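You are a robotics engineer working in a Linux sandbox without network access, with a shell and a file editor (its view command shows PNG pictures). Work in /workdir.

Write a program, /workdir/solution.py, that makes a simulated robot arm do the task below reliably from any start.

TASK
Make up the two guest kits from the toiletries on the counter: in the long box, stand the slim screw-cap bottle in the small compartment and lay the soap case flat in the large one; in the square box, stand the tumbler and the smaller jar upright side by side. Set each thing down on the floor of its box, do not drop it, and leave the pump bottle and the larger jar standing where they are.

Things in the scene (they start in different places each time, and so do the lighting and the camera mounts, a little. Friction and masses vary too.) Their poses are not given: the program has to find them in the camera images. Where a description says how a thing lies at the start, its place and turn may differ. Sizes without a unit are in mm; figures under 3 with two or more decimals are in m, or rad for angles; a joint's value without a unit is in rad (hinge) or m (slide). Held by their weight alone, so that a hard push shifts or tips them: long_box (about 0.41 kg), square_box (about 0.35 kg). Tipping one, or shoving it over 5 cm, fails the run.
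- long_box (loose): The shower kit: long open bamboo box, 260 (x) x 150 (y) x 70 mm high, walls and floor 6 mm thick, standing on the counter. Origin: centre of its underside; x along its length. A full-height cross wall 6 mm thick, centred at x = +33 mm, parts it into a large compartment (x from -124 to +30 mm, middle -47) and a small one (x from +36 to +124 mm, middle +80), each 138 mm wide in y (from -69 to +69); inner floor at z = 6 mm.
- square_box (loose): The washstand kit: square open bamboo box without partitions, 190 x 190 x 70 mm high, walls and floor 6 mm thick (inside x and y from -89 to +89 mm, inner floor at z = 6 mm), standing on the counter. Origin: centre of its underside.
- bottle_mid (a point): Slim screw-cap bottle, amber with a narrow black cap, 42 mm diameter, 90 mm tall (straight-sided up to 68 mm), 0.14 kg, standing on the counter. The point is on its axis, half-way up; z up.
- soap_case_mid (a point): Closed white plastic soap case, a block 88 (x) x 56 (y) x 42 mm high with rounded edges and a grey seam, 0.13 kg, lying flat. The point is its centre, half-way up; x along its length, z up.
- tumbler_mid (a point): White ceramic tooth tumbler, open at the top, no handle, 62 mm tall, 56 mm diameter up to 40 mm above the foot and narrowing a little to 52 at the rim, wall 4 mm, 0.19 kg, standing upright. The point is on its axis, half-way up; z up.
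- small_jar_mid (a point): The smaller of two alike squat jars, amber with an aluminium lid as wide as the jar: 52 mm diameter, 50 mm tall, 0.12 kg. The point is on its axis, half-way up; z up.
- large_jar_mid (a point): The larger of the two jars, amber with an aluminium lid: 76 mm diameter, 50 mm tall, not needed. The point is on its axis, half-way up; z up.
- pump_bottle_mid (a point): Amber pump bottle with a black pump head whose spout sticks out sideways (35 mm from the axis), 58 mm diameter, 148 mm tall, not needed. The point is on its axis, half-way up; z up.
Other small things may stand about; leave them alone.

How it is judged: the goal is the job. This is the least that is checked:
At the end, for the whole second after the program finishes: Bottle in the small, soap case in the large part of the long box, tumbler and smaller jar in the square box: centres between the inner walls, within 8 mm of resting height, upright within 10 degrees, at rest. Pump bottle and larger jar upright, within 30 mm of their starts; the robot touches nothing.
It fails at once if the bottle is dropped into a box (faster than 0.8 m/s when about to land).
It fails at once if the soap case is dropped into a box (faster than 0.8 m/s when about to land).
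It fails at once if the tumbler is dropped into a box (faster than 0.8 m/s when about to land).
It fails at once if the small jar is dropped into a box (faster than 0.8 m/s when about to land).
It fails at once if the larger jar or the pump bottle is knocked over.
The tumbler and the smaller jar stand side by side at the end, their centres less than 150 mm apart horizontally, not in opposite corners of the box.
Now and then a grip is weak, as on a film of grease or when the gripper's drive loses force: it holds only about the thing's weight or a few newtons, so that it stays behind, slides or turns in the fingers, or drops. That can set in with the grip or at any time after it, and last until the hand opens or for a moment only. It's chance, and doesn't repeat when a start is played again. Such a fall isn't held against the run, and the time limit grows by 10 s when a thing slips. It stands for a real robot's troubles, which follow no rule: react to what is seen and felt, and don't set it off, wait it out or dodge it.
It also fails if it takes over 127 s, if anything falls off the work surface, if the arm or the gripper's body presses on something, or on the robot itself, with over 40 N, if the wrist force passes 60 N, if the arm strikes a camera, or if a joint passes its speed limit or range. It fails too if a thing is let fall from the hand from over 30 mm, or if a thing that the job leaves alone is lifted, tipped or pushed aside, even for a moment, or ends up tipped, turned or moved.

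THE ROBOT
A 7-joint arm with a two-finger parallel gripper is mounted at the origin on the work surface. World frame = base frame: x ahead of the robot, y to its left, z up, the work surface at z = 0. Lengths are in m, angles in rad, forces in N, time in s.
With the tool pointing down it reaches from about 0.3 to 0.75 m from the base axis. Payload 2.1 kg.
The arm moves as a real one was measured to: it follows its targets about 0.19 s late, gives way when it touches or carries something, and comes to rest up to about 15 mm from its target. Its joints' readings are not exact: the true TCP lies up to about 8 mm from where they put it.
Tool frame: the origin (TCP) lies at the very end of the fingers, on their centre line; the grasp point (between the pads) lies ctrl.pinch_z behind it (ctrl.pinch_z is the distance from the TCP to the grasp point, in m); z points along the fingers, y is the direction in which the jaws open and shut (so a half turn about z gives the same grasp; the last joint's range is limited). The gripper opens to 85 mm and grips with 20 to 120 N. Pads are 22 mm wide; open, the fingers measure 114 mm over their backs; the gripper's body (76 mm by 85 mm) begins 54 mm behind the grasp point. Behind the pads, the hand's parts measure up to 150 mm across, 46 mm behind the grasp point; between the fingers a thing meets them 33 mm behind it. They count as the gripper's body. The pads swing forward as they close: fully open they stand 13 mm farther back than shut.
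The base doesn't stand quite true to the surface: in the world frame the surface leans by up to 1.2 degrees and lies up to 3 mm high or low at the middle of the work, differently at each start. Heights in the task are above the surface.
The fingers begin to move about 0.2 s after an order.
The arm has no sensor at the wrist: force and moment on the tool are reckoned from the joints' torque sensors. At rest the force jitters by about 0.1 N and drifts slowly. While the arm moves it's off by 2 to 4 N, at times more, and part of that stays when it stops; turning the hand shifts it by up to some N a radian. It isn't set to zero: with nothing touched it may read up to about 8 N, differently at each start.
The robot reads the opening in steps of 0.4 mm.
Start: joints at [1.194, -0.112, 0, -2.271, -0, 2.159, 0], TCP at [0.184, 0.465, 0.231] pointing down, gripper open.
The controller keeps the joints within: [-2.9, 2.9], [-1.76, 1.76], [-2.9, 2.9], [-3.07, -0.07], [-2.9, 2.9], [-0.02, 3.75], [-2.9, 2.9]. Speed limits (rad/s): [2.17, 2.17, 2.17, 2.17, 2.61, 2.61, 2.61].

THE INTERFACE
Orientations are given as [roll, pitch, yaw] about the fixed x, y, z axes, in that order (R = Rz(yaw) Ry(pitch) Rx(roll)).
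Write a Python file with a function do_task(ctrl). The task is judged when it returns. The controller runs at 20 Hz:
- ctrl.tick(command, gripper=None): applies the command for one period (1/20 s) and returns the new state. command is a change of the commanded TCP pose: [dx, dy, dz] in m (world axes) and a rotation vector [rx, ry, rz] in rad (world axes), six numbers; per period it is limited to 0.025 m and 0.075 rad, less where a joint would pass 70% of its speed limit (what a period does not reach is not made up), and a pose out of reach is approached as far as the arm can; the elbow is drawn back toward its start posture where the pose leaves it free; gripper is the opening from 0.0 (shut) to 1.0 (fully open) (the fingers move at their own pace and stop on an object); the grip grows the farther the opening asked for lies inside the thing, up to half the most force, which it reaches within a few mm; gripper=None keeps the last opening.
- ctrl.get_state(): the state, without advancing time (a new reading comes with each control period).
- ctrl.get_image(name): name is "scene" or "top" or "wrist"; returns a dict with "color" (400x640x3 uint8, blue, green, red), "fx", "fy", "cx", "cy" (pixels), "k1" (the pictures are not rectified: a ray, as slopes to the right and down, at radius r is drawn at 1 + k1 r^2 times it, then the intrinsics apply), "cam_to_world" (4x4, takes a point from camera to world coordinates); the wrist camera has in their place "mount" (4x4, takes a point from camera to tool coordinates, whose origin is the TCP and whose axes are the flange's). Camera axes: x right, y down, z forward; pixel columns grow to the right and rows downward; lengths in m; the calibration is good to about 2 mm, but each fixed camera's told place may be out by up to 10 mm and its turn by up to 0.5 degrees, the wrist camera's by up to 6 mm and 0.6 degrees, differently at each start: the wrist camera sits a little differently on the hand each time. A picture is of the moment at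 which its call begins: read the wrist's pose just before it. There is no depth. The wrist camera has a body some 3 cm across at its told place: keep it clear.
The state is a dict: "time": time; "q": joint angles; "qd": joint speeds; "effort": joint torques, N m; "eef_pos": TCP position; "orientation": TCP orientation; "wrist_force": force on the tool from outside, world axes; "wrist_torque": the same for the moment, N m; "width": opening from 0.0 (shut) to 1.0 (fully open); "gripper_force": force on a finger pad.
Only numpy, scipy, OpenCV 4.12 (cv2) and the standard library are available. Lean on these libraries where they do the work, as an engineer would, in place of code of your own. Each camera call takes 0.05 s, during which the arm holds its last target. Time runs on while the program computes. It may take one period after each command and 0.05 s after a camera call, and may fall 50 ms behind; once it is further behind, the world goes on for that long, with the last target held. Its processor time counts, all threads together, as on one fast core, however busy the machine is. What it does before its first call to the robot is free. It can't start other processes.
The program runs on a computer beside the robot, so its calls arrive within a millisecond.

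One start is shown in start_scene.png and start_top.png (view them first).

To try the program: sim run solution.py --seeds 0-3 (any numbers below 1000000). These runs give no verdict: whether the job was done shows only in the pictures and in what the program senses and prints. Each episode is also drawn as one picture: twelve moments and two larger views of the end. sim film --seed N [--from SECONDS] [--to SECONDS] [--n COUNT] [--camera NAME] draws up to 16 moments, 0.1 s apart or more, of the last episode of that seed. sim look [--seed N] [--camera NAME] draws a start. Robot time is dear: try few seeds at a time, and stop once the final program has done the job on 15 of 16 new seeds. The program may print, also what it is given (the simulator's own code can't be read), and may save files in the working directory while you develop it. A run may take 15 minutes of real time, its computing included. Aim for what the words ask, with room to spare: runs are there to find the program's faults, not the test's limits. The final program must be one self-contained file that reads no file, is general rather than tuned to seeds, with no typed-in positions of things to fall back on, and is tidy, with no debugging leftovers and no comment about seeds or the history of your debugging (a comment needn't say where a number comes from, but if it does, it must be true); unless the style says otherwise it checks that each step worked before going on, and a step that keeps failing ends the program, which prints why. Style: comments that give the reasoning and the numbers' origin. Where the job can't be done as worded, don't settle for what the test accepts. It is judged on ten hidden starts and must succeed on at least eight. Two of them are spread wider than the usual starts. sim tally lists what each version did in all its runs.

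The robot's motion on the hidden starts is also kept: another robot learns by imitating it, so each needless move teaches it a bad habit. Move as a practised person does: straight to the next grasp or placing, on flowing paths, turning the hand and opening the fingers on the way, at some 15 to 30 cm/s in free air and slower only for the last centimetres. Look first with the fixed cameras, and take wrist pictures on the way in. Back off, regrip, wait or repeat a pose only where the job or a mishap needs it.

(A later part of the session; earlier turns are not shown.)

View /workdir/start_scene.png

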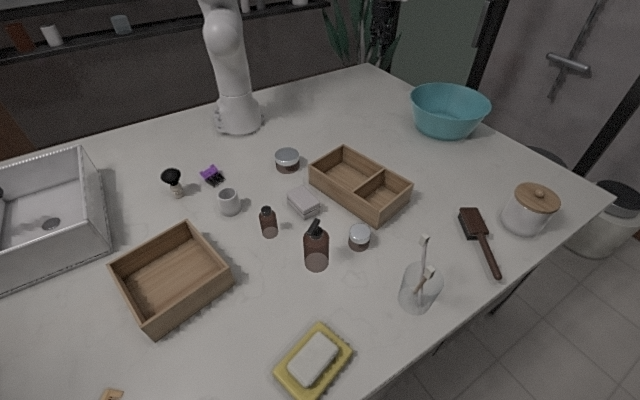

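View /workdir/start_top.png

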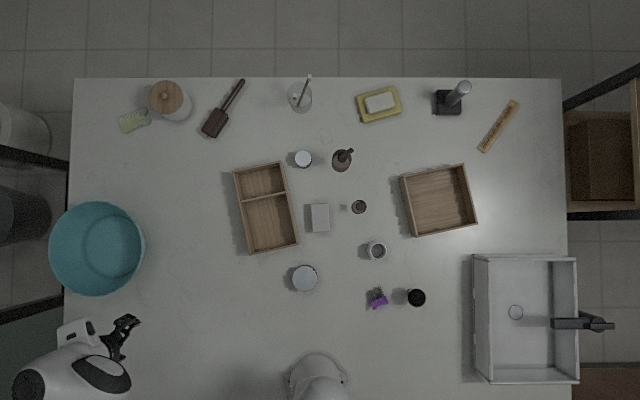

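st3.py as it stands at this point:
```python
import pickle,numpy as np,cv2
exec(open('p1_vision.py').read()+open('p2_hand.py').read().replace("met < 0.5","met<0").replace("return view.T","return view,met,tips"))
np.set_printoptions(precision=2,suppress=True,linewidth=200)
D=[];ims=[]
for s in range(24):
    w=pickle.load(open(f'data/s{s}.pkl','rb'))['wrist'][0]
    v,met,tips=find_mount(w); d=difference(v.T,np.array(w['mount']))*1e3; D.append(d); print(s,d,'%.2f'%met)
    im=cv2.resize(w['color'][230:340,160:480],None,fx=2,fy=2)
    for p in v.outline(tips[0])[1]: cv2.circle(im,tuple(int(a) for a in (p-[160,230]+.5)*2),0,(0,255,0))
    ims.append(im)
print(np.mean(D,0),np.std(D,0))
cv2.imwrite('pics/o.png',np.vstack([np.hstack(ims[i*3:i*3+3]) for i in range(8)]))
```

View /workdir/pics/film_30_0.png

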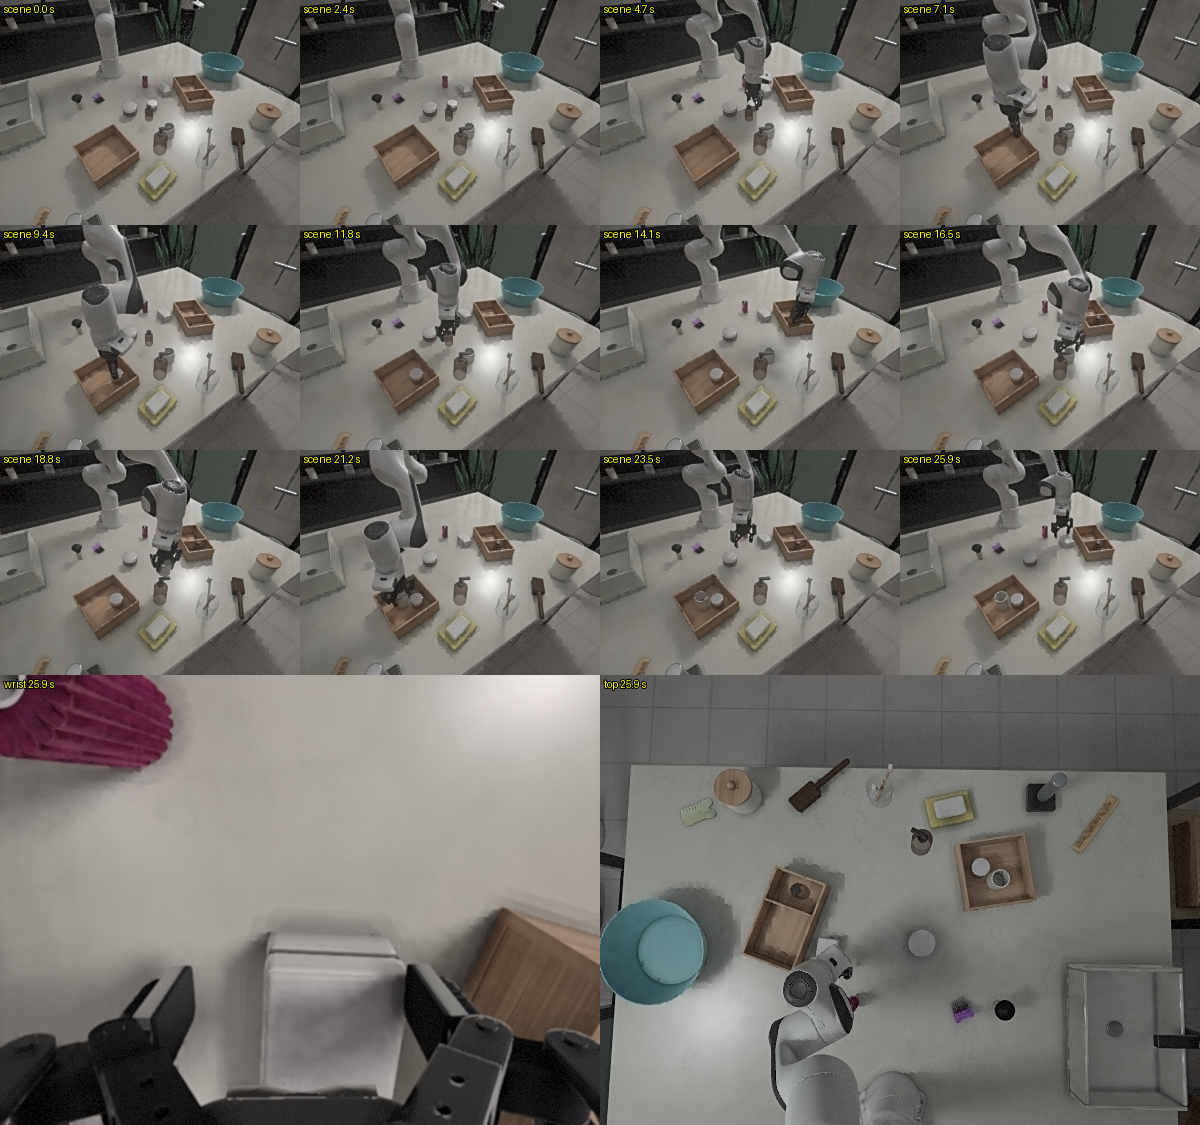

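```bash
cd /workdir; cat > id2.py <<'E'
import pickle,glob,numpy as np,dev as S
from scipy.spatial.transform import Rotation as Ro
np.set_printoptions(precision=3,suppress=True,linewidth=220)
def P(s):
    T=S.pose(s['eef_pos']);T[:3,:3]=Ro.from_euler('xyz',s['orientation']).as_matrix();return T
runs=[]
L=pickle.load(open('data/e0.pkl','rb'))['log']
def cp(p):
    T=S.pose(p[:3]);T[:3,:3]=Ro.from_euler('xyz',[np.pi,.0029,p[3]]).as_matrix();return T
runs.append([(s,cp(p)) for p,_,s in L])
for f in sorted(glob.glob('runs/*')): runs.append([(r[0],r[4]) for r in pickle.load(open(f,'rb'))['trace']])
def build(delay,coupled=None):
    X=[];Y=[];I=[]
    for k,R in enumerate(runs):
        t=np.array([s['time'] for s,_ in R]);qd=np.array([s['qd'] for s,_ in R]);qdd=np.gradient(qd,t,axis=0)
        for i in range(8,len(R)-1):
            s=R[i][0]
            if np.abs(s['wrist_force']-R[i-3][0]['wrist_force']).max()>6: continue
            T=P(s);J=S.jacobian(s['q'],T[:3,3])
            # zero-order hold: command j is active from t[j]-0.05
            ts=t[i]-delay+np.linspace(-.025,.025,5); idx=np.clip(np.searchsorted(t-.05,ts,'right')-1,0,i)
            e=np.mean([S.difference(R[j][1],T) for j in idx],0)
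            G=J if coupled is None else J@np.linalg.inv(coupled(J))
            sg=np.tanh(qd[i]/.01)
            mov=np.abs(qd[i])>.01
            X.append(np.hstack([G*qd[i],G*qdd[i],G*sg,G]));Y.append(e);I.append((k,t[i],mov[[1,3,5]].all()))
    return np.array(X),np.array(Y),np.array(I)
W=np.array([1,1,1,.2,.2,.2])
droid=lambda J:J.T@np.diag([750,750,750,15,15,15])@J+np.diag([40,30,50,25,35,25,10])
for name,cpl in (('diag',None),('droid',droid)):
  for d in (0.02,.05,.08,.11):
    X,Y,I=build(d,cpl);m=I[:,2]>0
    c=np.linalg.lstsq((X[m]*W[:,None]).reshape(-1,28),(Y[m]*W).ravel(),rcond=None)[0]
    print(name,d,'res moving',(Y-X@c)[m].std(0)*1e3,'all',(Y-X@c).std(0)*1e3)
    if d==.05: print(c.reshape(4,7))
E
python3 id2.py
```

```bash
cd /workdir; cat > wv.py <<'E'
import pickle,sys,glob,numpy as np,cv2,dev as S
from scipy.spatial.transform import Rotation as Ro
def P(s):
    T=S.pose(s['eef_pos']);T[:3,:3]=Ro.from_euler('xyz',s['orientation']).as_matrix();return T
R=pickle.load(open(sorted(glob.glob('runs/*'))[int(sys.argv[1])],'rb'))
a,b=float(sys.argv[2]),float(sys.argv[3]); ims=[]
SH={**S.BOXES,**S.TOILETRIES}
pics=[p for p in R['pics'] if p[0]=='wrist' and p[3]]
for k,(n,st,shot,(base,mount,Ts,held,grip)) in enumerate(pics):
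    if not a<=st['time']<=b: continue
    im=shot['color'].copy()
    for col,(bs,TT) in (((0,0,255),(base,Ts)),((0,255,0),(pics[min(k+1,len(pics)-1)][3][0],pics[min(k+1,len(pics)-1)][3][2]))):
        v=S.View([shot],bs@P(st)@mount); th=[S.Thing(n,SH[n],bs@P(st)@grip if n==held else T) for n,T in TT.items()]
        for t in th:
            for p in v.outline(t,th)[1]:
                if abs(p).max()<2000: cv2.circle(im,tuple(int(round(x)) for x in p),1,col,-1)
    cv2.putText(im,'%.2f'%st['time'],(5,20),0,.7,(255,255,0),2); ims.append(im)
ims=ims[::int(sys.argv[4]) if len(sys.argv)>4 else 1][:12]
while len(ims)%3: ims.append(ims[0]*0)
cv2.imwrite('pics/o.png',np.vstack([np.hstack(ims[i:i+3]) for i in range(0,len(ims),3)]))
E
python3 wv.py 0 4 25 3
```

View /workdir/pics/o.png

```text
diag 0.02 res moving [ 5.443  4.6    6.034  9.107 10.783 13.63 ] all [ 5.801  3.899  5.571  9.041 11.696 14.93 ]
diag 0.05 res moving [ 4.944  3.87   5.395  8.843 10.25  12.793] all [ 5.449  3.364  4.937  8.782 11.037 14.534]
[[ 0.145  0.192  0.147  0.214  0.135  0.25   0.175]
 [ 0.013  0.019  0.013  0.018  0.001  0.014  0.007]
 [ 0.003  0.006  0.003  0.003  0.018  0.01   0.011]
 [ 0.002 -0.009 -0.003 -0.004  0.002 -0.003  0.003]]
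diag 0.08 res moving [ 4.198  3.056  4.457  8.523  9.485 12.322] all [ 4.933  2.766  4.013  8.461 10.118 14.308]
diag 0.11 res moving [ 3.933  2.72   4.135  8.431  9.271 12.023] all [ 4.732  2.547  3.731  8.371  9.82  14.115]
droid 0.02 res moving [ 7.641  8.595 13.888 61.118 48.341 27.418] all [ 6.785  7.55  10.478 56.747 37.835 25.611]
droid 0.05 res moving [ 6.836  7.397 12.385 54.434 44.181 24.69 ] all [ 6.195  6.587  9.318 50.244 34.407 23.604]
[[34.547 16.981  6.92  10.8    3.365  3.042  4.466]
 [ 6.407  3.127  3.062  1.002  0.123  0.259  0.146]
 [ 3.8    2.174 11.374  1.393  0.682  0.374 -0.12 ]
 [-1.265 -1.216 -1.343  0.314 -0.73   0.195  0.429]]
droid 0.08 res moving [ 5.468  5.398  9.564 41.404 36.202 19.995] all [ 5.243  4.942  7.207 37.681 27.972 20.129]
droid 0.11 res moving [ 4.881  4.537  8.268 35.297 32.582 17.728] all [ 4.854  4.232  6.266 31.958 25.135 18.467]
```

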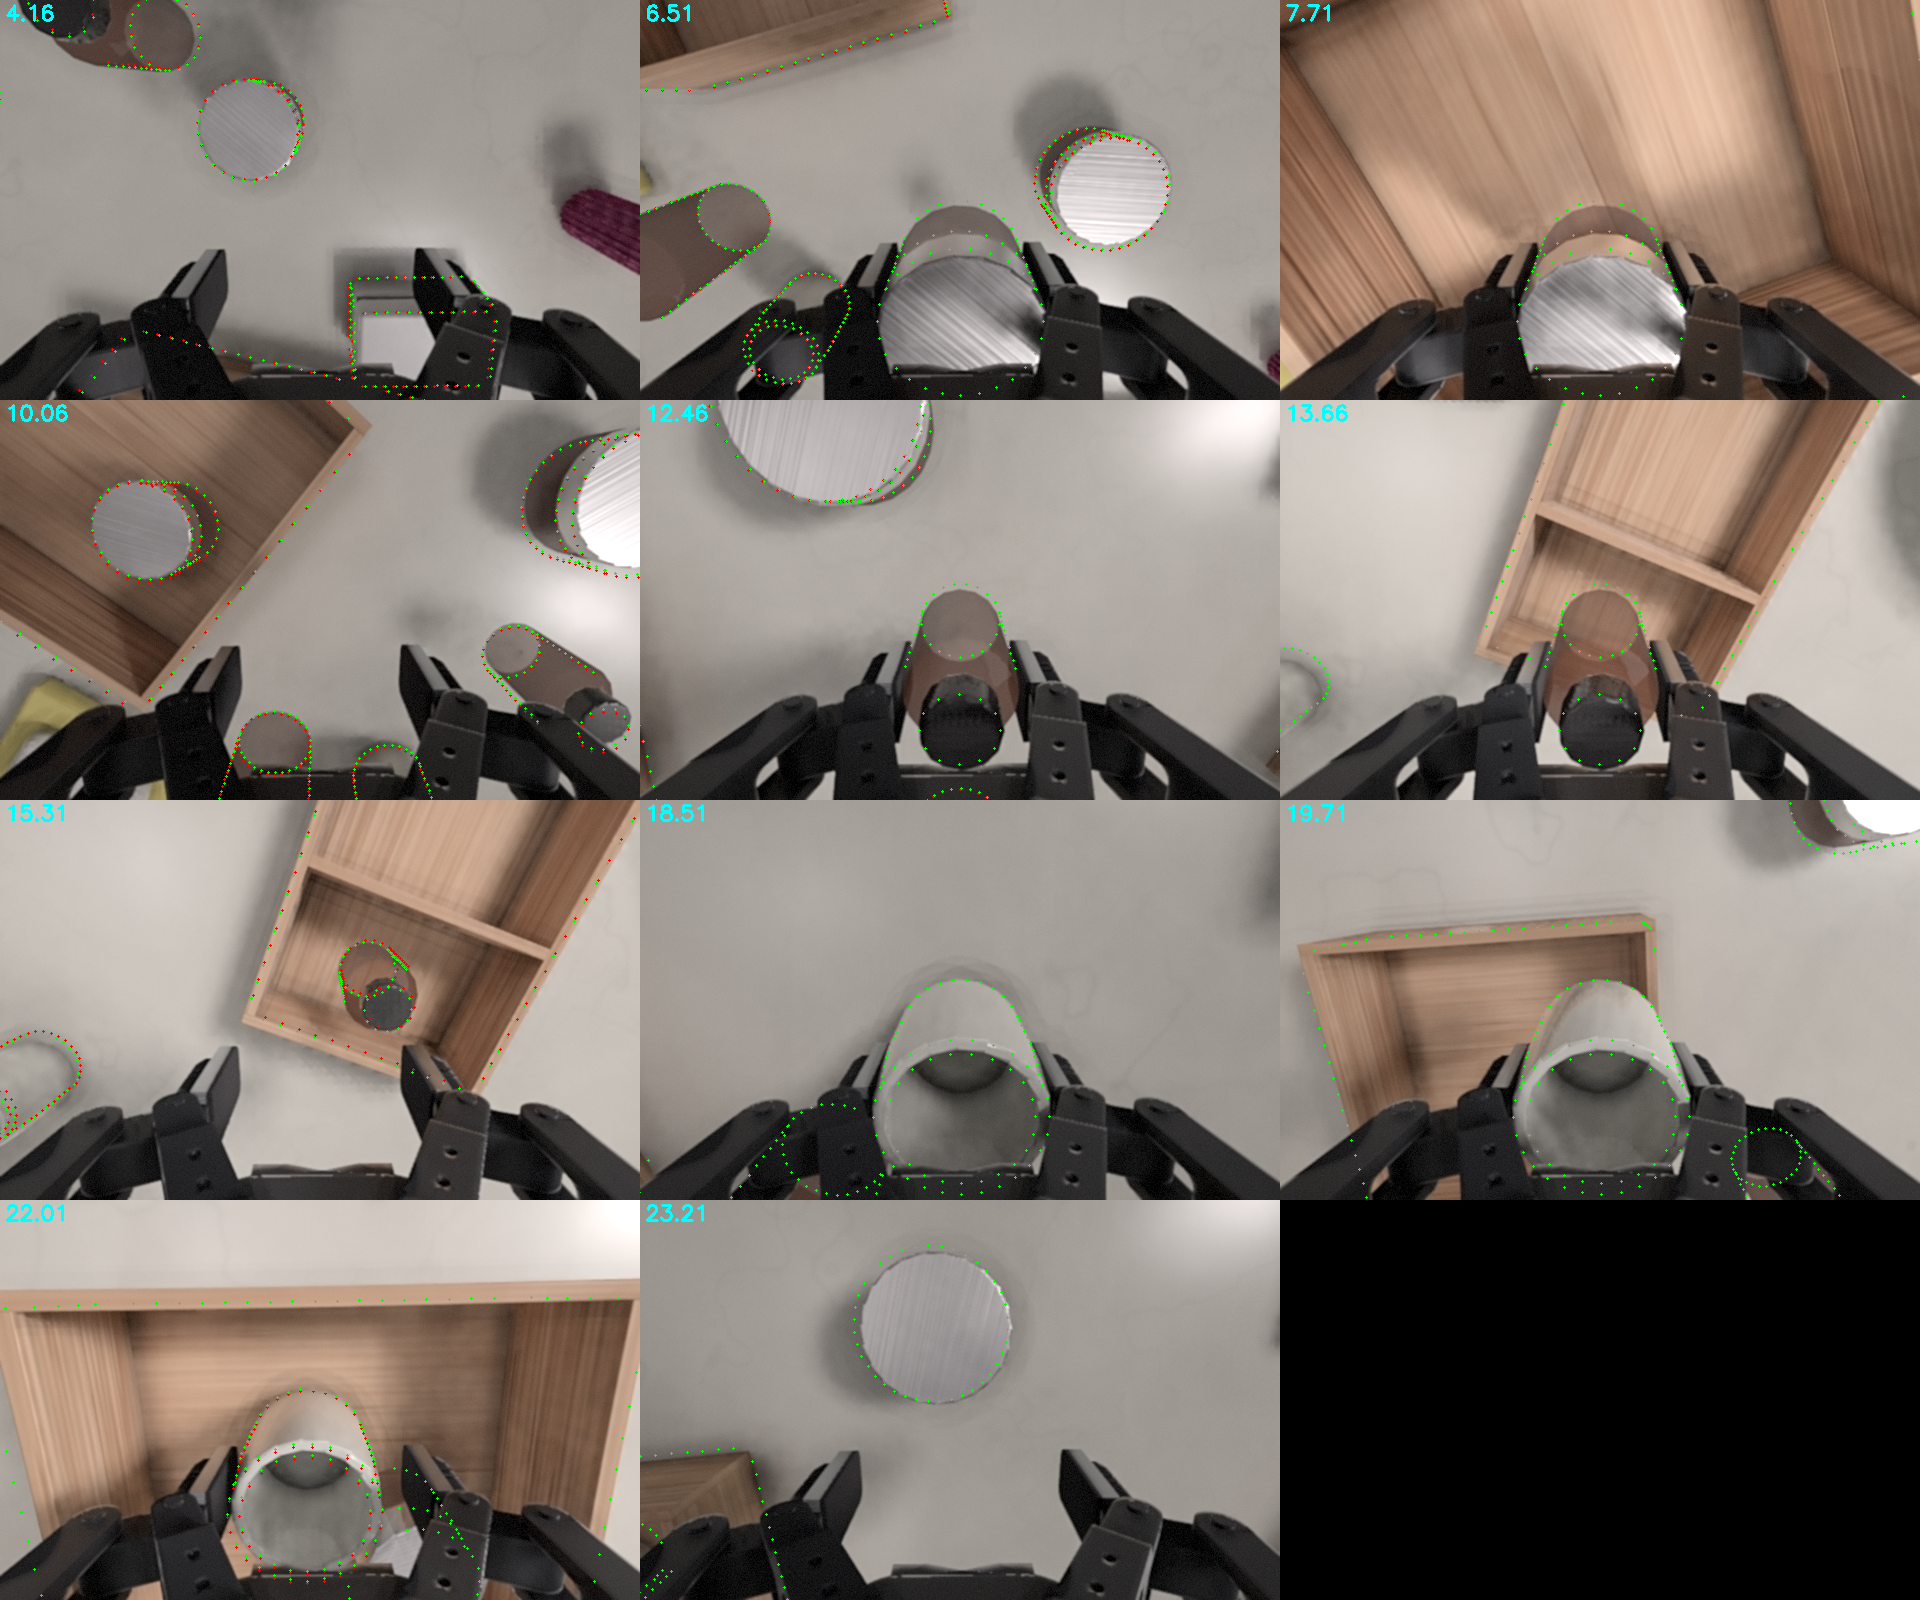

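```bash
cd /workdir; cat > id3.py <<'E'
exec(open('id2.py').read().split('def build')[0])
W=np.array([1,1,1,.2,.2,.2])
def play(q,d):
    s=np.zeros(7);o=[]
    for dq in np.diff(q,axis=0,prepend=q[:1]): s=np.clip(s+dq/d,-1,1);o.append(s)
    return np.array(o)
D=[]
for k,R in enumerate(runs):
    t=np.array([s['time'] for s,_ in R]);q=np.array([s['q'] for s,_ in R]);qd=np.array([s['qd'] for s,_ in R]);ef=np.array([s['effort'] for s,_ in R])
    at=lambda A,x:np.array([np.interp(x,t,a) for a in A.T])
    H=play(q,.0005)
    for i in range(8,len(R)-8):
        s=R[i][0]
        if max(np.abs(R[j][0]['wrist_force']-R[j-2][0]['wrist_force']).max() for j in range(i-4,i+8))>6: continue
        row={}
        for dl in (0.1,.15,.2):
            tq=t[i]+dl-.025; qq=at(q,tq)
            T0=P(s);J0=S.jacobian(s['q'],T0[:3,3]); j=min(np.searchsorted(t,tq),len(t)-1); T=P(R[j][0]);J=S.jacobian(R[j][0]['q'],T[:3,3])
            e=S.difference(R[i][1],T)-J@(qq-q[j])
            row[dl]=(e,J,at(qd,tq),(at(qd,tq+.05)-at(qd,tq-.05))/.1,at(H,tq+.03),at(ef,tq),at(qd,tq+.1)-2*at(qd,tq)+at(qd,tq-.1),qq)
        D.append((k,t[i],row))
for dl in (.1,.15,.2):
  for name,f in (('base',lambda r:[r[2],r[3],r[4],1]),('+eff',lambda r:[r[2],r[3],r[4],1,r[5]]),('+jerk',lambda r:[r[2],r[3],r[4],1,r[5],r[6]]),('+q',lambda r:[r[2],r[3],r[4],1,r[5],r[7]])):
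    X=np.array([np.hstack([d[2][dl][1]*a for a in f(d[2][dl])]) for d in D]);Y=np.array([d[2][dl][0] for d in D]);m=np.array([(np.abs(d[2][dl][2][[1,3,5]])>.02).all() for d in D])
    c=np.linalg.lstsq((X[m]*W[:,None]).reshape(-1,X.shape[2]),(Y[m]*W).ravel(),rcond=None)[0]
    print(dl,name,(Y-X@c)[m].std(0)*1e3,(Y-X@c).std(0)*1e3)
    if dl==.15 and name in('base','+eff'): print(c.reshape(-1,7)*1e3); res=Y-X@c
import cv2
im=np.full((900,1800,3),255,np.uint8)
for a in range(3):
    cv2.line(im,(0,150+300*a),(1800,150+300*a),(0,0,0))
    cv2.polylines(im,[np.c_[np.arange(len(D))*1800/len(D),150+300*a-res[:,a]*1e4].astype(np.int32)],False,(0,0,255))
cv2.imwrite('pics/o.png',im)
E
python3 id3.py
```

View /workdir/pics/o.png

```text
0.1 base [3.867 2.661 4.119 7.068 9.134 9.633] [ 4.482  2.49   3.481  6.985  9.831 10.598]
0.1 +eff [3.869 2.534 4.097 7.094 8.938 8.689] [ 4.555  2.423  3.493  7.11   9.947 10.252]
0.1 +jerk [3.506 2.504 3.874 7.073 8.592 8.648] [ 4.354  2.406  3.359  7.063  9.519 10.225]
0.1 +q [3.748 2.404 4.053 6.778 9.184 7.471] [4.205 2.098 3.468 6.383 9.14  8.233]
0.15 base [3.534 2.62  3.856 6.544 8.942 9.669] [ 4.204  2.428  3.275  6.526  9.152 10.512]
[[ 51.721 112.207  63.058 126.3    54.029 155.01   72.248]
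 [  5.093   5.254   0.487   3.628  -4.882   1.378  -4.787]
 [  2.122   3.099   0.296   2.362  15.592  11.283  12.202]
 [  1.685  -7.225  -1.949  -0.617   0.595  -4.792   1.898]]
0.15 +eff [3.545 2.532 3.837 6.682 8.773 8.872] [ 4.271  2.381  3.291  6.714  9.193 10.368]
[[ 51.257 112.107  63.548 126.448  57.927 153.863  73.978]
 [  5.372   4.952   0.758   3.774  -5.594   1.427  -3.577]
 [  2.161   3.015   0.271   2.478   9.714  11.173  13.652]
 [  0.173  -3.955  -0.354   4.062  -4.33   -6.824   0.105]
 [ -0.063   0.076   0.063  -0.198   7.333   0.765  -9.45 ]]
0.15 +jerk [3.289 2.408 3.824 6.682 8.536 8.605] [ 4.119  2.295  3.323  6.608  8.803 10.172]
0.15 +q [3.45  2.47  3.808 6.334 8.973 7.705] [3.985 2.121 3.294 6.011 8.648 8.125]
0.2 base [ 3.422  2.582  3.802  6.461  9.054 10.636] [ 4.143  2.405  3.27   6.305  8.917 10.943]
0.2 +eff [3.437 2.526 3.78  6.651 8.904 9.929] [ 4.204  2.378  3.285  6.54   8.902 10.769]
0.2 +jerk [3.207 2.432 3.789 6.666 8.742 9.466] [ 4.057  2.29   3.369  6.437  8.48  10.463]
0.2 +q [3.349 2.481 3.759 6.335 9.082 8.543] [3.97  2.152 3.322 5.942 8.683 8.516]
```

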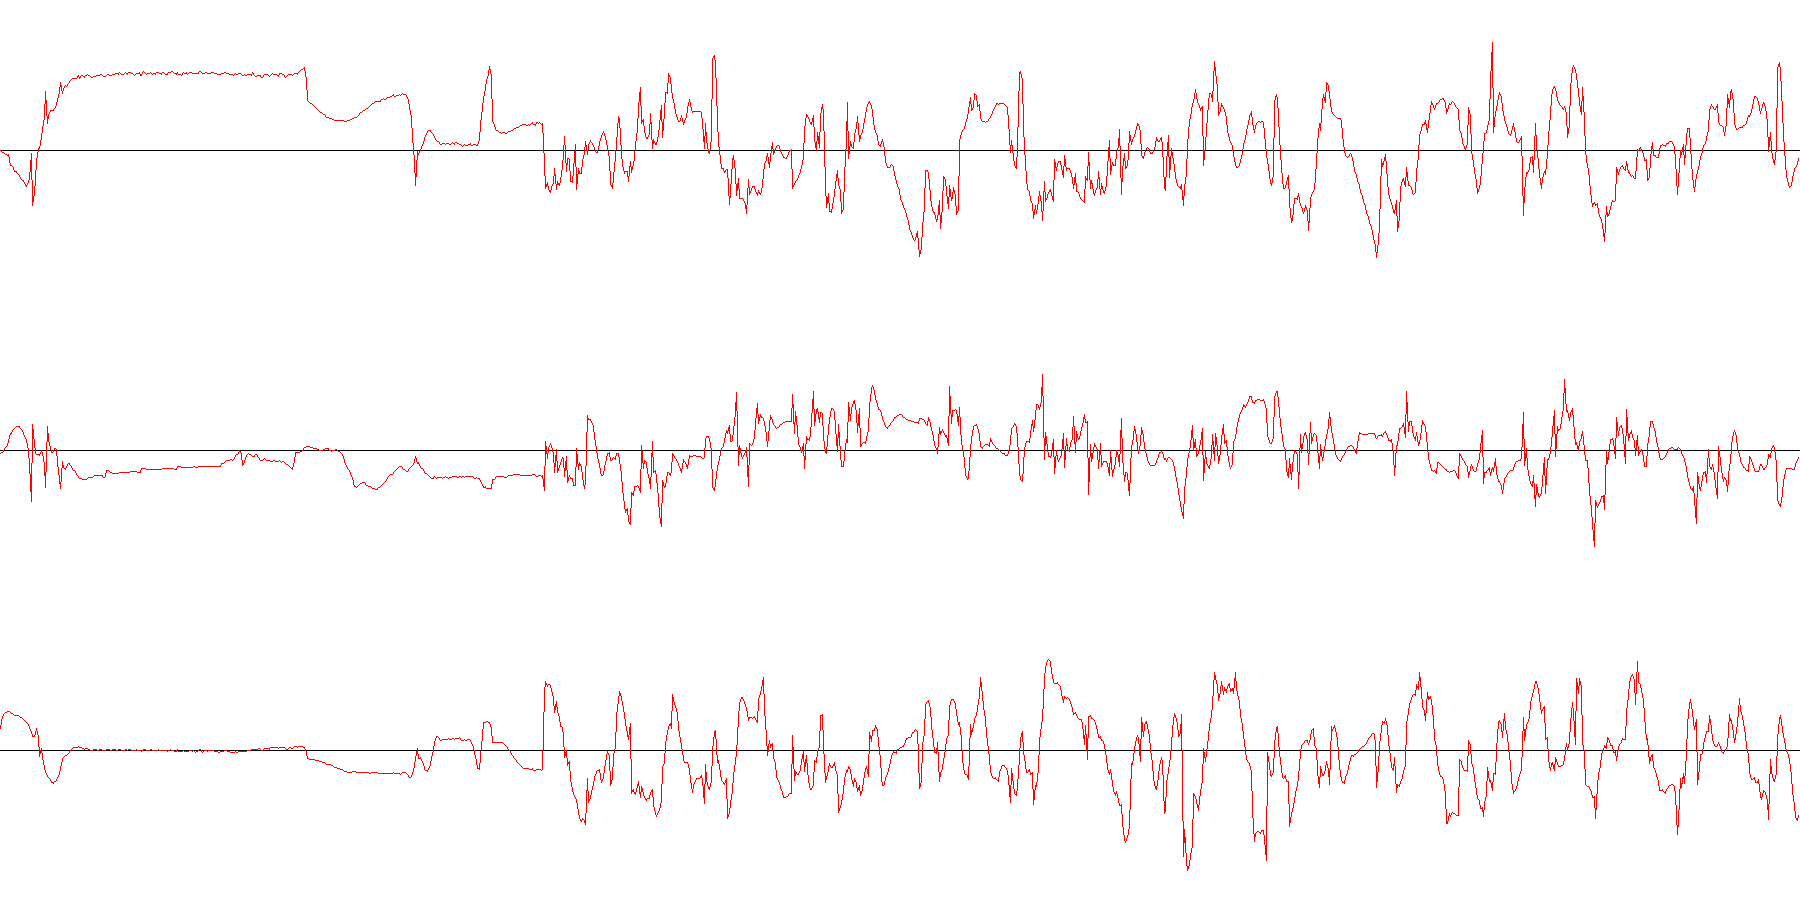

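```bash
cd /workdir; cat > id4.py <<'E'
exec(open('id3.py').read().split('for dl in (.1,.15,.2):\n  for name')[0].replace('(0.1,.15,.2)','(.05,.1,.15)'))
from scipy.optimize import least_squares
for dl in (.05,.1,.15):
    r=[d[2][dl] for d in D];Y,J,V,A,H,EF,JK,Q=[np.array([x[i] for x in r]) for i in range(8)]
    m=(np.abs(V[:,[1,3,5]])>.02).all(1); w=np.where(m,1,.3)[:,None]*W
    JT=J.transpose(0,2,1); mv=lambda M,v:np.einsum('nij,nj->ni',M,v)
    def model(p,ret=False):
        kq=np.exp(p[:7]);kx=np.repeat(np.exp(p[7:9]),3)
        K=JT@(kx[:,None]*J)+np.diag(kq);G=J@np.linalg.inv(K)
        v=mv(J,V);a=mv(J,A);z=np.array([1,1,1,0,0,0.])
        cols=[G*V[:,None],G*A[:,None],G*H[:,None],G]+[mv(G,mv(JT,x))[...,None] for x in (v*z,v*(1-z),a*z,a*(1-z))]+[v[...,None],a[...,None]]
        X=np.concatenate(cols,2)
        c=np.linalg.lstsq((X*w[...,None]).reshape(-1,X.shape[2]),(Y*w).ravel(),rcond=None)[0]
        return (c,Y-X@c) if ret else np.r_[((Y-X@c)*w).ravel(),1e-3*(p-p0)]
    p0=np.log([40,30,50,25,35,25,10,750,15.])
    print(dl,'droid',model(p0,1)[1][m].std(0)*1e3)
    p=least_squares(model,p0).x;c,res=model(p,1)
    print(np.exp(p),res[m].std(0)*1e3,res.std(0)*1e3);print(c[:28].reshape(4,7),c[28:])
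E
python3 id4.py
```

```text
0.05 droid [ 4.293  3.24   2.895  9.739 16.748  9.506]
[ 90.55   38.108 200.469   9.687  46.121  36.204  12.972 120.425   8.446] [2.239 2.706 2.341 6.377 4.742 9.838] [ 3.213  2.469  2.991  6.616  8.557 10.897]
[[ 1.527  2.689  3.038  2.039  0.346  0.122  0.388]
 [ 0.018  0.474 -0.062  0.012 -0.586  0.077 -0.079]
 [ 0.618  0.742  0.602  0.32   0.858  0.956  0.258]
 [-0.047 -0.585 -0.08   0.142  0.032 -0.125  0.029]] [-7.441  0.165  0.157 -0.122  0.152  0.014]
0.1 droid [ 4.044  2.571  2.107  8.57  15.949  8.704]
[ 81.402  72.112 515.419  12.413  46.068  63.103   2.572 202.834   2.593] [1.807 1.892 1.82  5.457 4.287 8.74 ] [ 2.873  1.817  2.341  5.874  7.806 10.332]
[[ 0.464  4.525  2.967  2.813  0.013 -0.269  0.077]
 [ 0.585  0.871 -0.533 -0.05  -0.307  0.113 -0.013]
 [ 0.496  1.147  1.482  0.442  0.905  1.647  0.058]
 [-0.094 -0.995  0.394  0.285 -0.033 -0.311  0.014]] [-9.427 -0.015  0.849 -0.024  0.115  0.005]
0.15 droid [ 3.972  2.685  2.316  8.158 15.417  8.75 ]
[ 123.095   94.552 1329.888   15.786   46.433   77.838    0.84   246.271    0.808] [1.798 2.028 2.121 5.013 4.174 8.786] [ 2.749  1.874  2.411  5.376  6.989 10.282]
[[-0.234  6.51   1.294  3.349 -0.09  -0.161  0.023]
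 [ 1.069  0.967 -0.454 -0.164 -0.148  0.101 -0.003]
 [ 0.56   1.199  2.916  0.5    0.929  1.994  0.019]
 [-0.144 -1.22   1.458  0.397 -0.06  -0.429  0.005]] [-9.516 -0.012  1.552 -0.006  0.067 -0.001]
```

```bash
cd /workdir; cat > id5.py <<'E'
exec(open('id2.py').read().split('def build')[0])
from scipy.optimize import least_squares
from scipy.ndimage import gaussian_filter1d as gf
from scipy.interpolate import CubicHermiteSpline as CH
W=np.array([1,1,1,.15,.15,.1])
def fk(q):
    T=np.eye(4);Z=[];O=[]
    for an,(a,d,tw) in zip(q,S.LINKS):
        T=T@S.pose((a,0,0),(tw*np.pi/2,0,0))@S.pose((0,0,d),(0,0,an));Z.append(T[:3,2]);O.append(T[:3,3])
    T=T@S.pose((0,0,.2804));return T,np.array(Z),np.array(O)
def data(dl):
  out=[]
  for R in runs:
    t=np.array([s['time'] for s,_ in R]);sp=CH(t,[s['q'] for s,_ in R],[s['qd'] for s,_ in R])
    g=np.arange(t[0]+.3,t[-1],.0125);q=sp(g);qd=sp(g,1)
    idx=np.searchsorted(t-.05,g-dl,'right')-1
    F=[fk(x) for x in q];Rf=S.inverse(fk(R[0][0]['q'])[0])@P(R[0][0]);Rf[:3,3]=0
    Y=np.array([S.difference(R[j][1],f[0]@Rf) for j,f in zip(idx,F)])
    Jp=lambda f,p,n:np.c_[np.cross(f[1],p-f[2]).T[:,:n],np.zeros((3,7-n))]
    J=np.array([np.vstack([Jp(f,f[0][:3,3],7),f[1].T]) for f in F])
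    Js=[np.array([Jp(f,p(f),n) for f in F]) for p,n in ((lambda f:f[2][3],3),(lambda f:f[2][4],4),(lambda f:f[2][6]+.12*f[1][6],7))]
    sm=lambda x,o=0:gf(x,4,axis=0,order=o,mode='nearest')/.0125**o
    ms=[np.einsum('nij,ni->nj',j,sm(np.einsum('nij,nj->ni',j,qd),1)) for j in Js]
    gfo=np.interp(g,t,[s['gripper_force'] for s,_ in R])>5; z=np.interp(g,t,[s['eef_pos'][2] for s,_ in R])
    ok=~(gfo&(z<.06))&(z>.02)
    out.append([a[::4] for a in (sm(Y),J,sm(qd),sm(qd,1),sm(np.tanh(qd/.008)),sm(qd,2),*ms,sm(gfo*1.),ok,sm(np.abs(np.tanh(qd/.008))))])
  return [np.concatenate(x) for x in zip(*out)]
for dl in (.05,.1):
    Y,J,V,A,H,JK,m1,m2,m3,ld,ok,mov=data(dl)
    m=(mov[:,[1,3,5]]>.8).all(1)&ok; w=(np.where(m,1,.25)*ok)[:,None]*W
    JT=J.transpose(0,2,1); mv=lambda M,v:np.einsum('nij,nj->ni',M,v)
    def model(p,ret=False):
        kq=np.exp(p[:7]);kx=np.repeat(np.exp(p[7:9]),3)
        K=JT@(kx[:,None]*J)+np.diag(kq);G=J@np.linalg.inv(K)
        v=mv(J,V);a=mv(J,A);z=np.array([1,1,1,0,0,0.])
        cols=[G*V[:,None],G*A[:,None],G*H[:,None],G]+[mv(G,x)[...,None] for x in (mv(JT,v*z),mv(JT,v*(1-z)),m1,m2,m3,J[:,2]*ld[:,None])]+[v[...,None],a[...,None],mv(J,JK)[...,None]]
        X=np.concatenate(cols,2)
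        c=np.linalg.lstsq((X*w[...,None]).reshape(-1,X.shape[2]),(Y*w).ravel(),rcond=None)[0]
        return (c,Y-X@c) if ret else np.r_[((Y-X@c)*w).ravel(),2e-3*(p-p0)]
    p0=np.log([40,30,50,25,35,25,10,400,15.])
    print(dl,'droid',model(p0,1)[1][m].std(0)*1e3)
    p=least_squares(model,p0).x;c,res=model(p,1)
    print(np.exp(p),res[m].std(0)*1e3,res[ok].std(0)*1e3);print(c[:28].reshape(4,7),c[28:])
E
python3 id5.py
```

```text
0.05 droid [ 2.374  1.737  1.282  9.762 12.645 12.341]
[ 60.03   59.945 131.725  16.636 112.448  68.033   3.882 216.418   1.554] [ 1.421  1.486  1.131  5.635  5.166 11.682] [ 3.31   1.657  1.895  6.145  7.124 14.442]
[[ 3.376  4.881  5.448  3.645  0.794  0.524  0.166]
 [ 1.692  1.71   4.051  0.967  3.082  3.023  0.147]
 [ 0.481  1.142  1.293  0.443  2.56   1.951  0.071]
 [ 0.19  -0.93  -0.532  0.387  0.192 -0.148  0.021]] [-6.464 -0.016 12.567 -6.18  13.7    0.879  0.142 -0.023  0.   ]
0.1 droid [ 2.202  1.613  1.059  9.301 12.319 11.322]
[ 49.678  62.84  170.906  16.259 102.447  63.144   3.388 204.1     2.029] [ 1.144  1.294  0.947  5.354  4.324 10.943] [ 3.043  1.502  1.532  5.922  5.98  13.949]
[[ 2.716  5.293  4.807  3.454 -0.347  0.245  0.143]
 [ 1.223  1.714  3.839  0.636  2.103  2.049  0.096]
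 [ 0.406  1.093  1.696  0.411  2.47   1.847  0.068]
 [ 0.164 -0.907 -0.71   0.407  0.135 -0.214  0.023]] [-6.495 -0.014  6.744 -3.672  9.797  0.804  0.095 -0.021 -0.   ]
```

```bash
cd /workdir; cat p1_vision.py p2_hand.py > exp2.py; cat >> exp2.py <<'E'
import pickle
def do_task(ctrl):
    s=ctrl.get_state(); T0=Arm(ctrl).pose(); c=np.r_[T0[:3,3],yaw_of(T0),0]; cmd=T0; fix=inverse(tool_pose(c))@T0; log=[]
    goals=[(.48,.05,1.4),(.62,-.25,1.0),(.66,.0,-.2),(.45,.3,.3),(.38,-.05,-1.),(.55,-.3,-.9),(.56,.08,.5),(.68,.25,.2),(.42,.1,1.2),(.45,-.25,0),(.6,-.05,.3)]
    for x,y,yaw in goals:
        g=np.array([x,y,.19,yaw,0]); a=c.copy();a[2]=.29;b=g.copy();b[2]=.28
        line=np.array([c,a,b,g]); al=np.r_[0,np.cumsum(np.linalg.norm(np.diff(line,axis=0)*METRIC,axis=1))]; ss=np.arange(0,al[-1],.004)
        p=np.array([np.interp(np.r_[ss,al[-1]],al,k) for k in line.T]).T
        p=ndimage.gaussian_filter1d(np.pad(p,((30,30),(0,0)),'reflect',reflect_type='odd'),5.5,axis=0)[30:-30]
        tt=time_path(p)*1.05
        for t in np.arange(.05,tt[-1]+.6,.05):
            c=np.array([np.interp(t,tt,k) for k in p.T]); T=tool_pose(c)@fix; m=difference(T,cmd); cmd=T
            log.append((ctrl.tick(m.tolist()),T))
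    pickle.dump(log,open('data/id.pkl','wb'))
E
sim run exp2.py --seeds 3; sed -i "s|^for f in sorted(glob.glob('runs/\*')).*|runs.append(pickle.load(open('data/id.pkl','rb')))|" id2.py; sed -i 's/for dl in (.05,.1):/for dl in (0,.05,.1):/' id5.py; python3 id5.py
```

```text
seed 3: ran (37.9 s)
  peaks (forces smoothed over 0.04 s; joint_speed as a share of its limit): {'wrist_N': 1.69, 'joint_speed': 0.48}
seed 3 drawn, picture: /workdir/pics/film_31_3.png
1 run
0 droid [ 2.551  1.453  1.851  7.242 10.243 13.347]
[ 72.243  58.229  82.615   5.057  81.222  79.246  10.302 256.631   2.633] [ 1.691  1.338  1.371  6.695  5.866 12.76 ] [ 3.107  1.623  2.155  7.629  7.465 14.654]
[[ 7.301  4.441  6.907  2.495 -2.041  2.216  0.536]
 [ 3.364  4.54   3.789  0.441  3.459  4.873  0.607]
 [ 0.371  1.323  0.535  0.448  1.772  2.054  0.175]
 [-0.269 -1.027  0.086  0.553  0.055 -0.038 -0.   ]] [ -5.396   0.066  -0.983 -21.81   31.39    0.      0.178  -0.032   0.001]
0.05 droid [ 2.008  1.265  1.413  7.115  9.258 12.549]
[ 68.698  56.229  88.295   6.971  65.916  66.199  10.114 231.591   3.241] [ 1.111  1.135  0.988  6.447  4.435 12.433] [ 2.767  1.419  1.649  7.39   6.319 14.397]
[[ 5.639  4.404  6.472  2.449 -2.379  1.629  0.487]
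 [ 2.403  3.592  2.91   0.353  2.487  3.377  0.478]
 [ 0.35   1.193  0.49   0.441  1.5    1.741  0.182]
 [-0.276 -0.943  0.104  0.534  0.058 -0.099  0.   ]] [ -5.093   0.053  -0.865 -15.587  23.541   0.      0.133  -0.03    0.   ]
0.1 droid [ 1.769  1.229  1.222  7.224  8.629 12.179]
[ 78.14   56.535  80.545   7.967  58.207  59.091  10.052 218.212   3.682] [ 0.87   1.101  0.856  6.461  3.579 12.258] [ 2.634  1.387  1.505  7.281  5.969 14.221]
[[ 5.136  4.703  5.101  2.377 -2.42   1.169  0.446]
 [ 2.128  2.775  2.06   0.241  2.022  2.525  0.388]
 [ 0.405  1.055  0.425  0.42   1.344  1.564  0.193]
 [-0.326 -0.885  0.099  0.532  0.062 -0.121  0.001]] [ -4.719   0.043   1.291 -12.33   19.234   0.      0.087  -0.03   -0.   ]
```

```bash
cd /workdir; python3 - <<'E'
s=open('id5.py').read().split('for dl in (0,')[0].replace('sm(np.tanh(qd/.008)),sm(qd,2)','sm(play(q,.0004)),sm(qd,2)')
s=s.replace('def data','''def play(q,d):
    s=np.zeros(7);o=[]
    for dq in np.diff(q,axis=0,append=q[-1:]): s=np.clip(s+dq/d,-1,1);o.append(s)
    return np.array(o)
def data''')
s+='''
for dl in (.1,.15,.2):
  Y,J,V,A,H,JK,m1,m2,m3,ld,ok,mov=data(dl)
  m=(mov[:,[1,3,5]]>.8).all(1)&ok; w=(np.where(m,1,.5)*ok)[:,None]*W
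  JT=J.transpose(0,2,1); mv=lambda M,v:np.einsum('nij,nj->ni',M,v)
  for var in ('VH','VHb','VHba','VHbA'):
    def model(p,ret=False):
        kq=np.exp(p[:7]);kx=np.repeat(np.exp(p[7:9]),3)
        K=JT@(kx[:,None]*J)+np.diag(kq);G=J@np.linalg.inv(K)
        cols=[G*V[:,None],G*H[:,None]]+[G]*('b' in var)+[G*A[:,None]]*('A' in var)+[mv(J,A)[...,None]]*('a' in var)
        X=np.concatenate(cols,2)
        c=np.linalg.lstsq((X*w[...,None]).reshape(-1,X.shape[2]),(Y*w).ravel(),rcond=None)[0]
        return (c,Y-X@c) if ret else np.r_[((Y-X@c)*w).ravel(),3e-3*(p-p0)]
    p0=np.log([40,30,50,25,35,25,10,400,15.])
    p=least_squares(model,p0).x;c,res=model(p,1)
    print(dl,var,res[m].std(0)*1e3,res[ok].std(0)*1e3)
    if var in('VHb','VHbA') and dl<.2: print(np.exp(p));print(c.reshape(-1,7))
'''
open('id6.py','w').write(s)
E
python3 id6.py
```

```text
0.1 VH [2.25  2.507 4.97  8.095 7.614 8.342] [3.11  2.339 3.925 7.651 7.568 9.498]
0.1 VHb [2.154 2.478 4.983 7.893 6.772 8.435] [2.953 2.289 3.834 7.742 7.041 9.511]
[ 75.178  43.762 164.21   27.174  63.584  59.194  25.307  54.656   1.03 ]
[[10.601  8.113 26.64   5.973  7.549  8.734  3.239]
 [ 0.048  0.212 -0.251  0.192  0.604  1.111  0.374]
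 [ 0.204 -0.36  -0.759  0.088  0.052 -0.121 -0.045]]
0.1 VHba [ 1.664  1.396  1.884  7.813  5.839 11.892] [ 2.734  1.437  1.967  7.627  6.874 12.121]
0.1 VHbA [1.777 1.351 1.728 7.586 4.746 8.971] [2.759 1.375 1.909 7.216 6.573 9.769]
[ 93.647  53.881 219.193  19.789  55.596  38.039  22.19   64.543   1.188]
[[13.672 10.076 27.502  4.766  5.752  4.831  2.861]
 [ 0.147  0.397  0.139  0.211  0.584  0.792  0.347]
 [ 0.228 -0.435 -0.84   0.109  0.069 -0.087 -0.052]
 [ 1.194  1.149  2.522  0.381 -0.231  0.342 -0.007]]
0.15 VH [1.721 1.698 3.124 7.649 7.351 9.201] [2.79  1.691 2.599 7.05  7.032 9.925]
0.15 VHb [1.498 1.644 3.225 7.352 6.133 9.284] [2.45  1.632 2.503 7.067 6.417 9.985]
[ 53.848  45.764 171.929  21.311  62.025  51.477  20.558  92.015   1.444]
[[ 5.285  6.307 18.062  4.053  4.513  4.901  1.563]
 [ 0.043  0.341 -0.137  0.223  0.694  1.043  0.336]
 [ 0.095 -0.447 -0.688  0.177  0.053 -0.117 -0.048]]
0.15 VHba [ 1.437  1.371  1.873  7.316  5.653 11.675] [ 2.366  1.383  1.766  7.002  6.322 11.878]
0.15 VHbA [1.621 1.343 1.694 7.131 4.479 8.615] [2.487 1.338 1.617 6.665 6.055 9.507]
[ 64.69   50.654 201.254  21.247  56.697  48.737  16.637  99.561   1.228]
[[ 6.36   6.95  15.794  4.116  3.792  4.293  1.262]
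 [ 0.087  0.433  0.16   0.25   0.654  1.028  0.275]
 [ 0.102 -0.475 -0.69   0.195  0.057 -0.126 -0.041]
 [ 0.584  0.791  0.903  0.191 -0.306  0.136 -0.099]]
0.2 VH [1.777 1.599 2.117 7.562 8.259 9.916] [ 2.654  1.535  2.08   6.805  7.096 10.355]
0.2 VHb [ 1.527  1.482  2.376  6.991  5.876 10.024] [ 1.992  1.462  2.058  6.47   6.459 10.494]
0.2 VHba [ 1.584  1.444  1.997  6.956  5.706 11.072] [ 2.004  1.434  1.871  6.437  6.42  11.35 ]
0.2 VHbA [1.674 1.412 1.822 7.058 5.382 8.354] [2.221 1.378 1.629 6.34  6.138 9.292]
```

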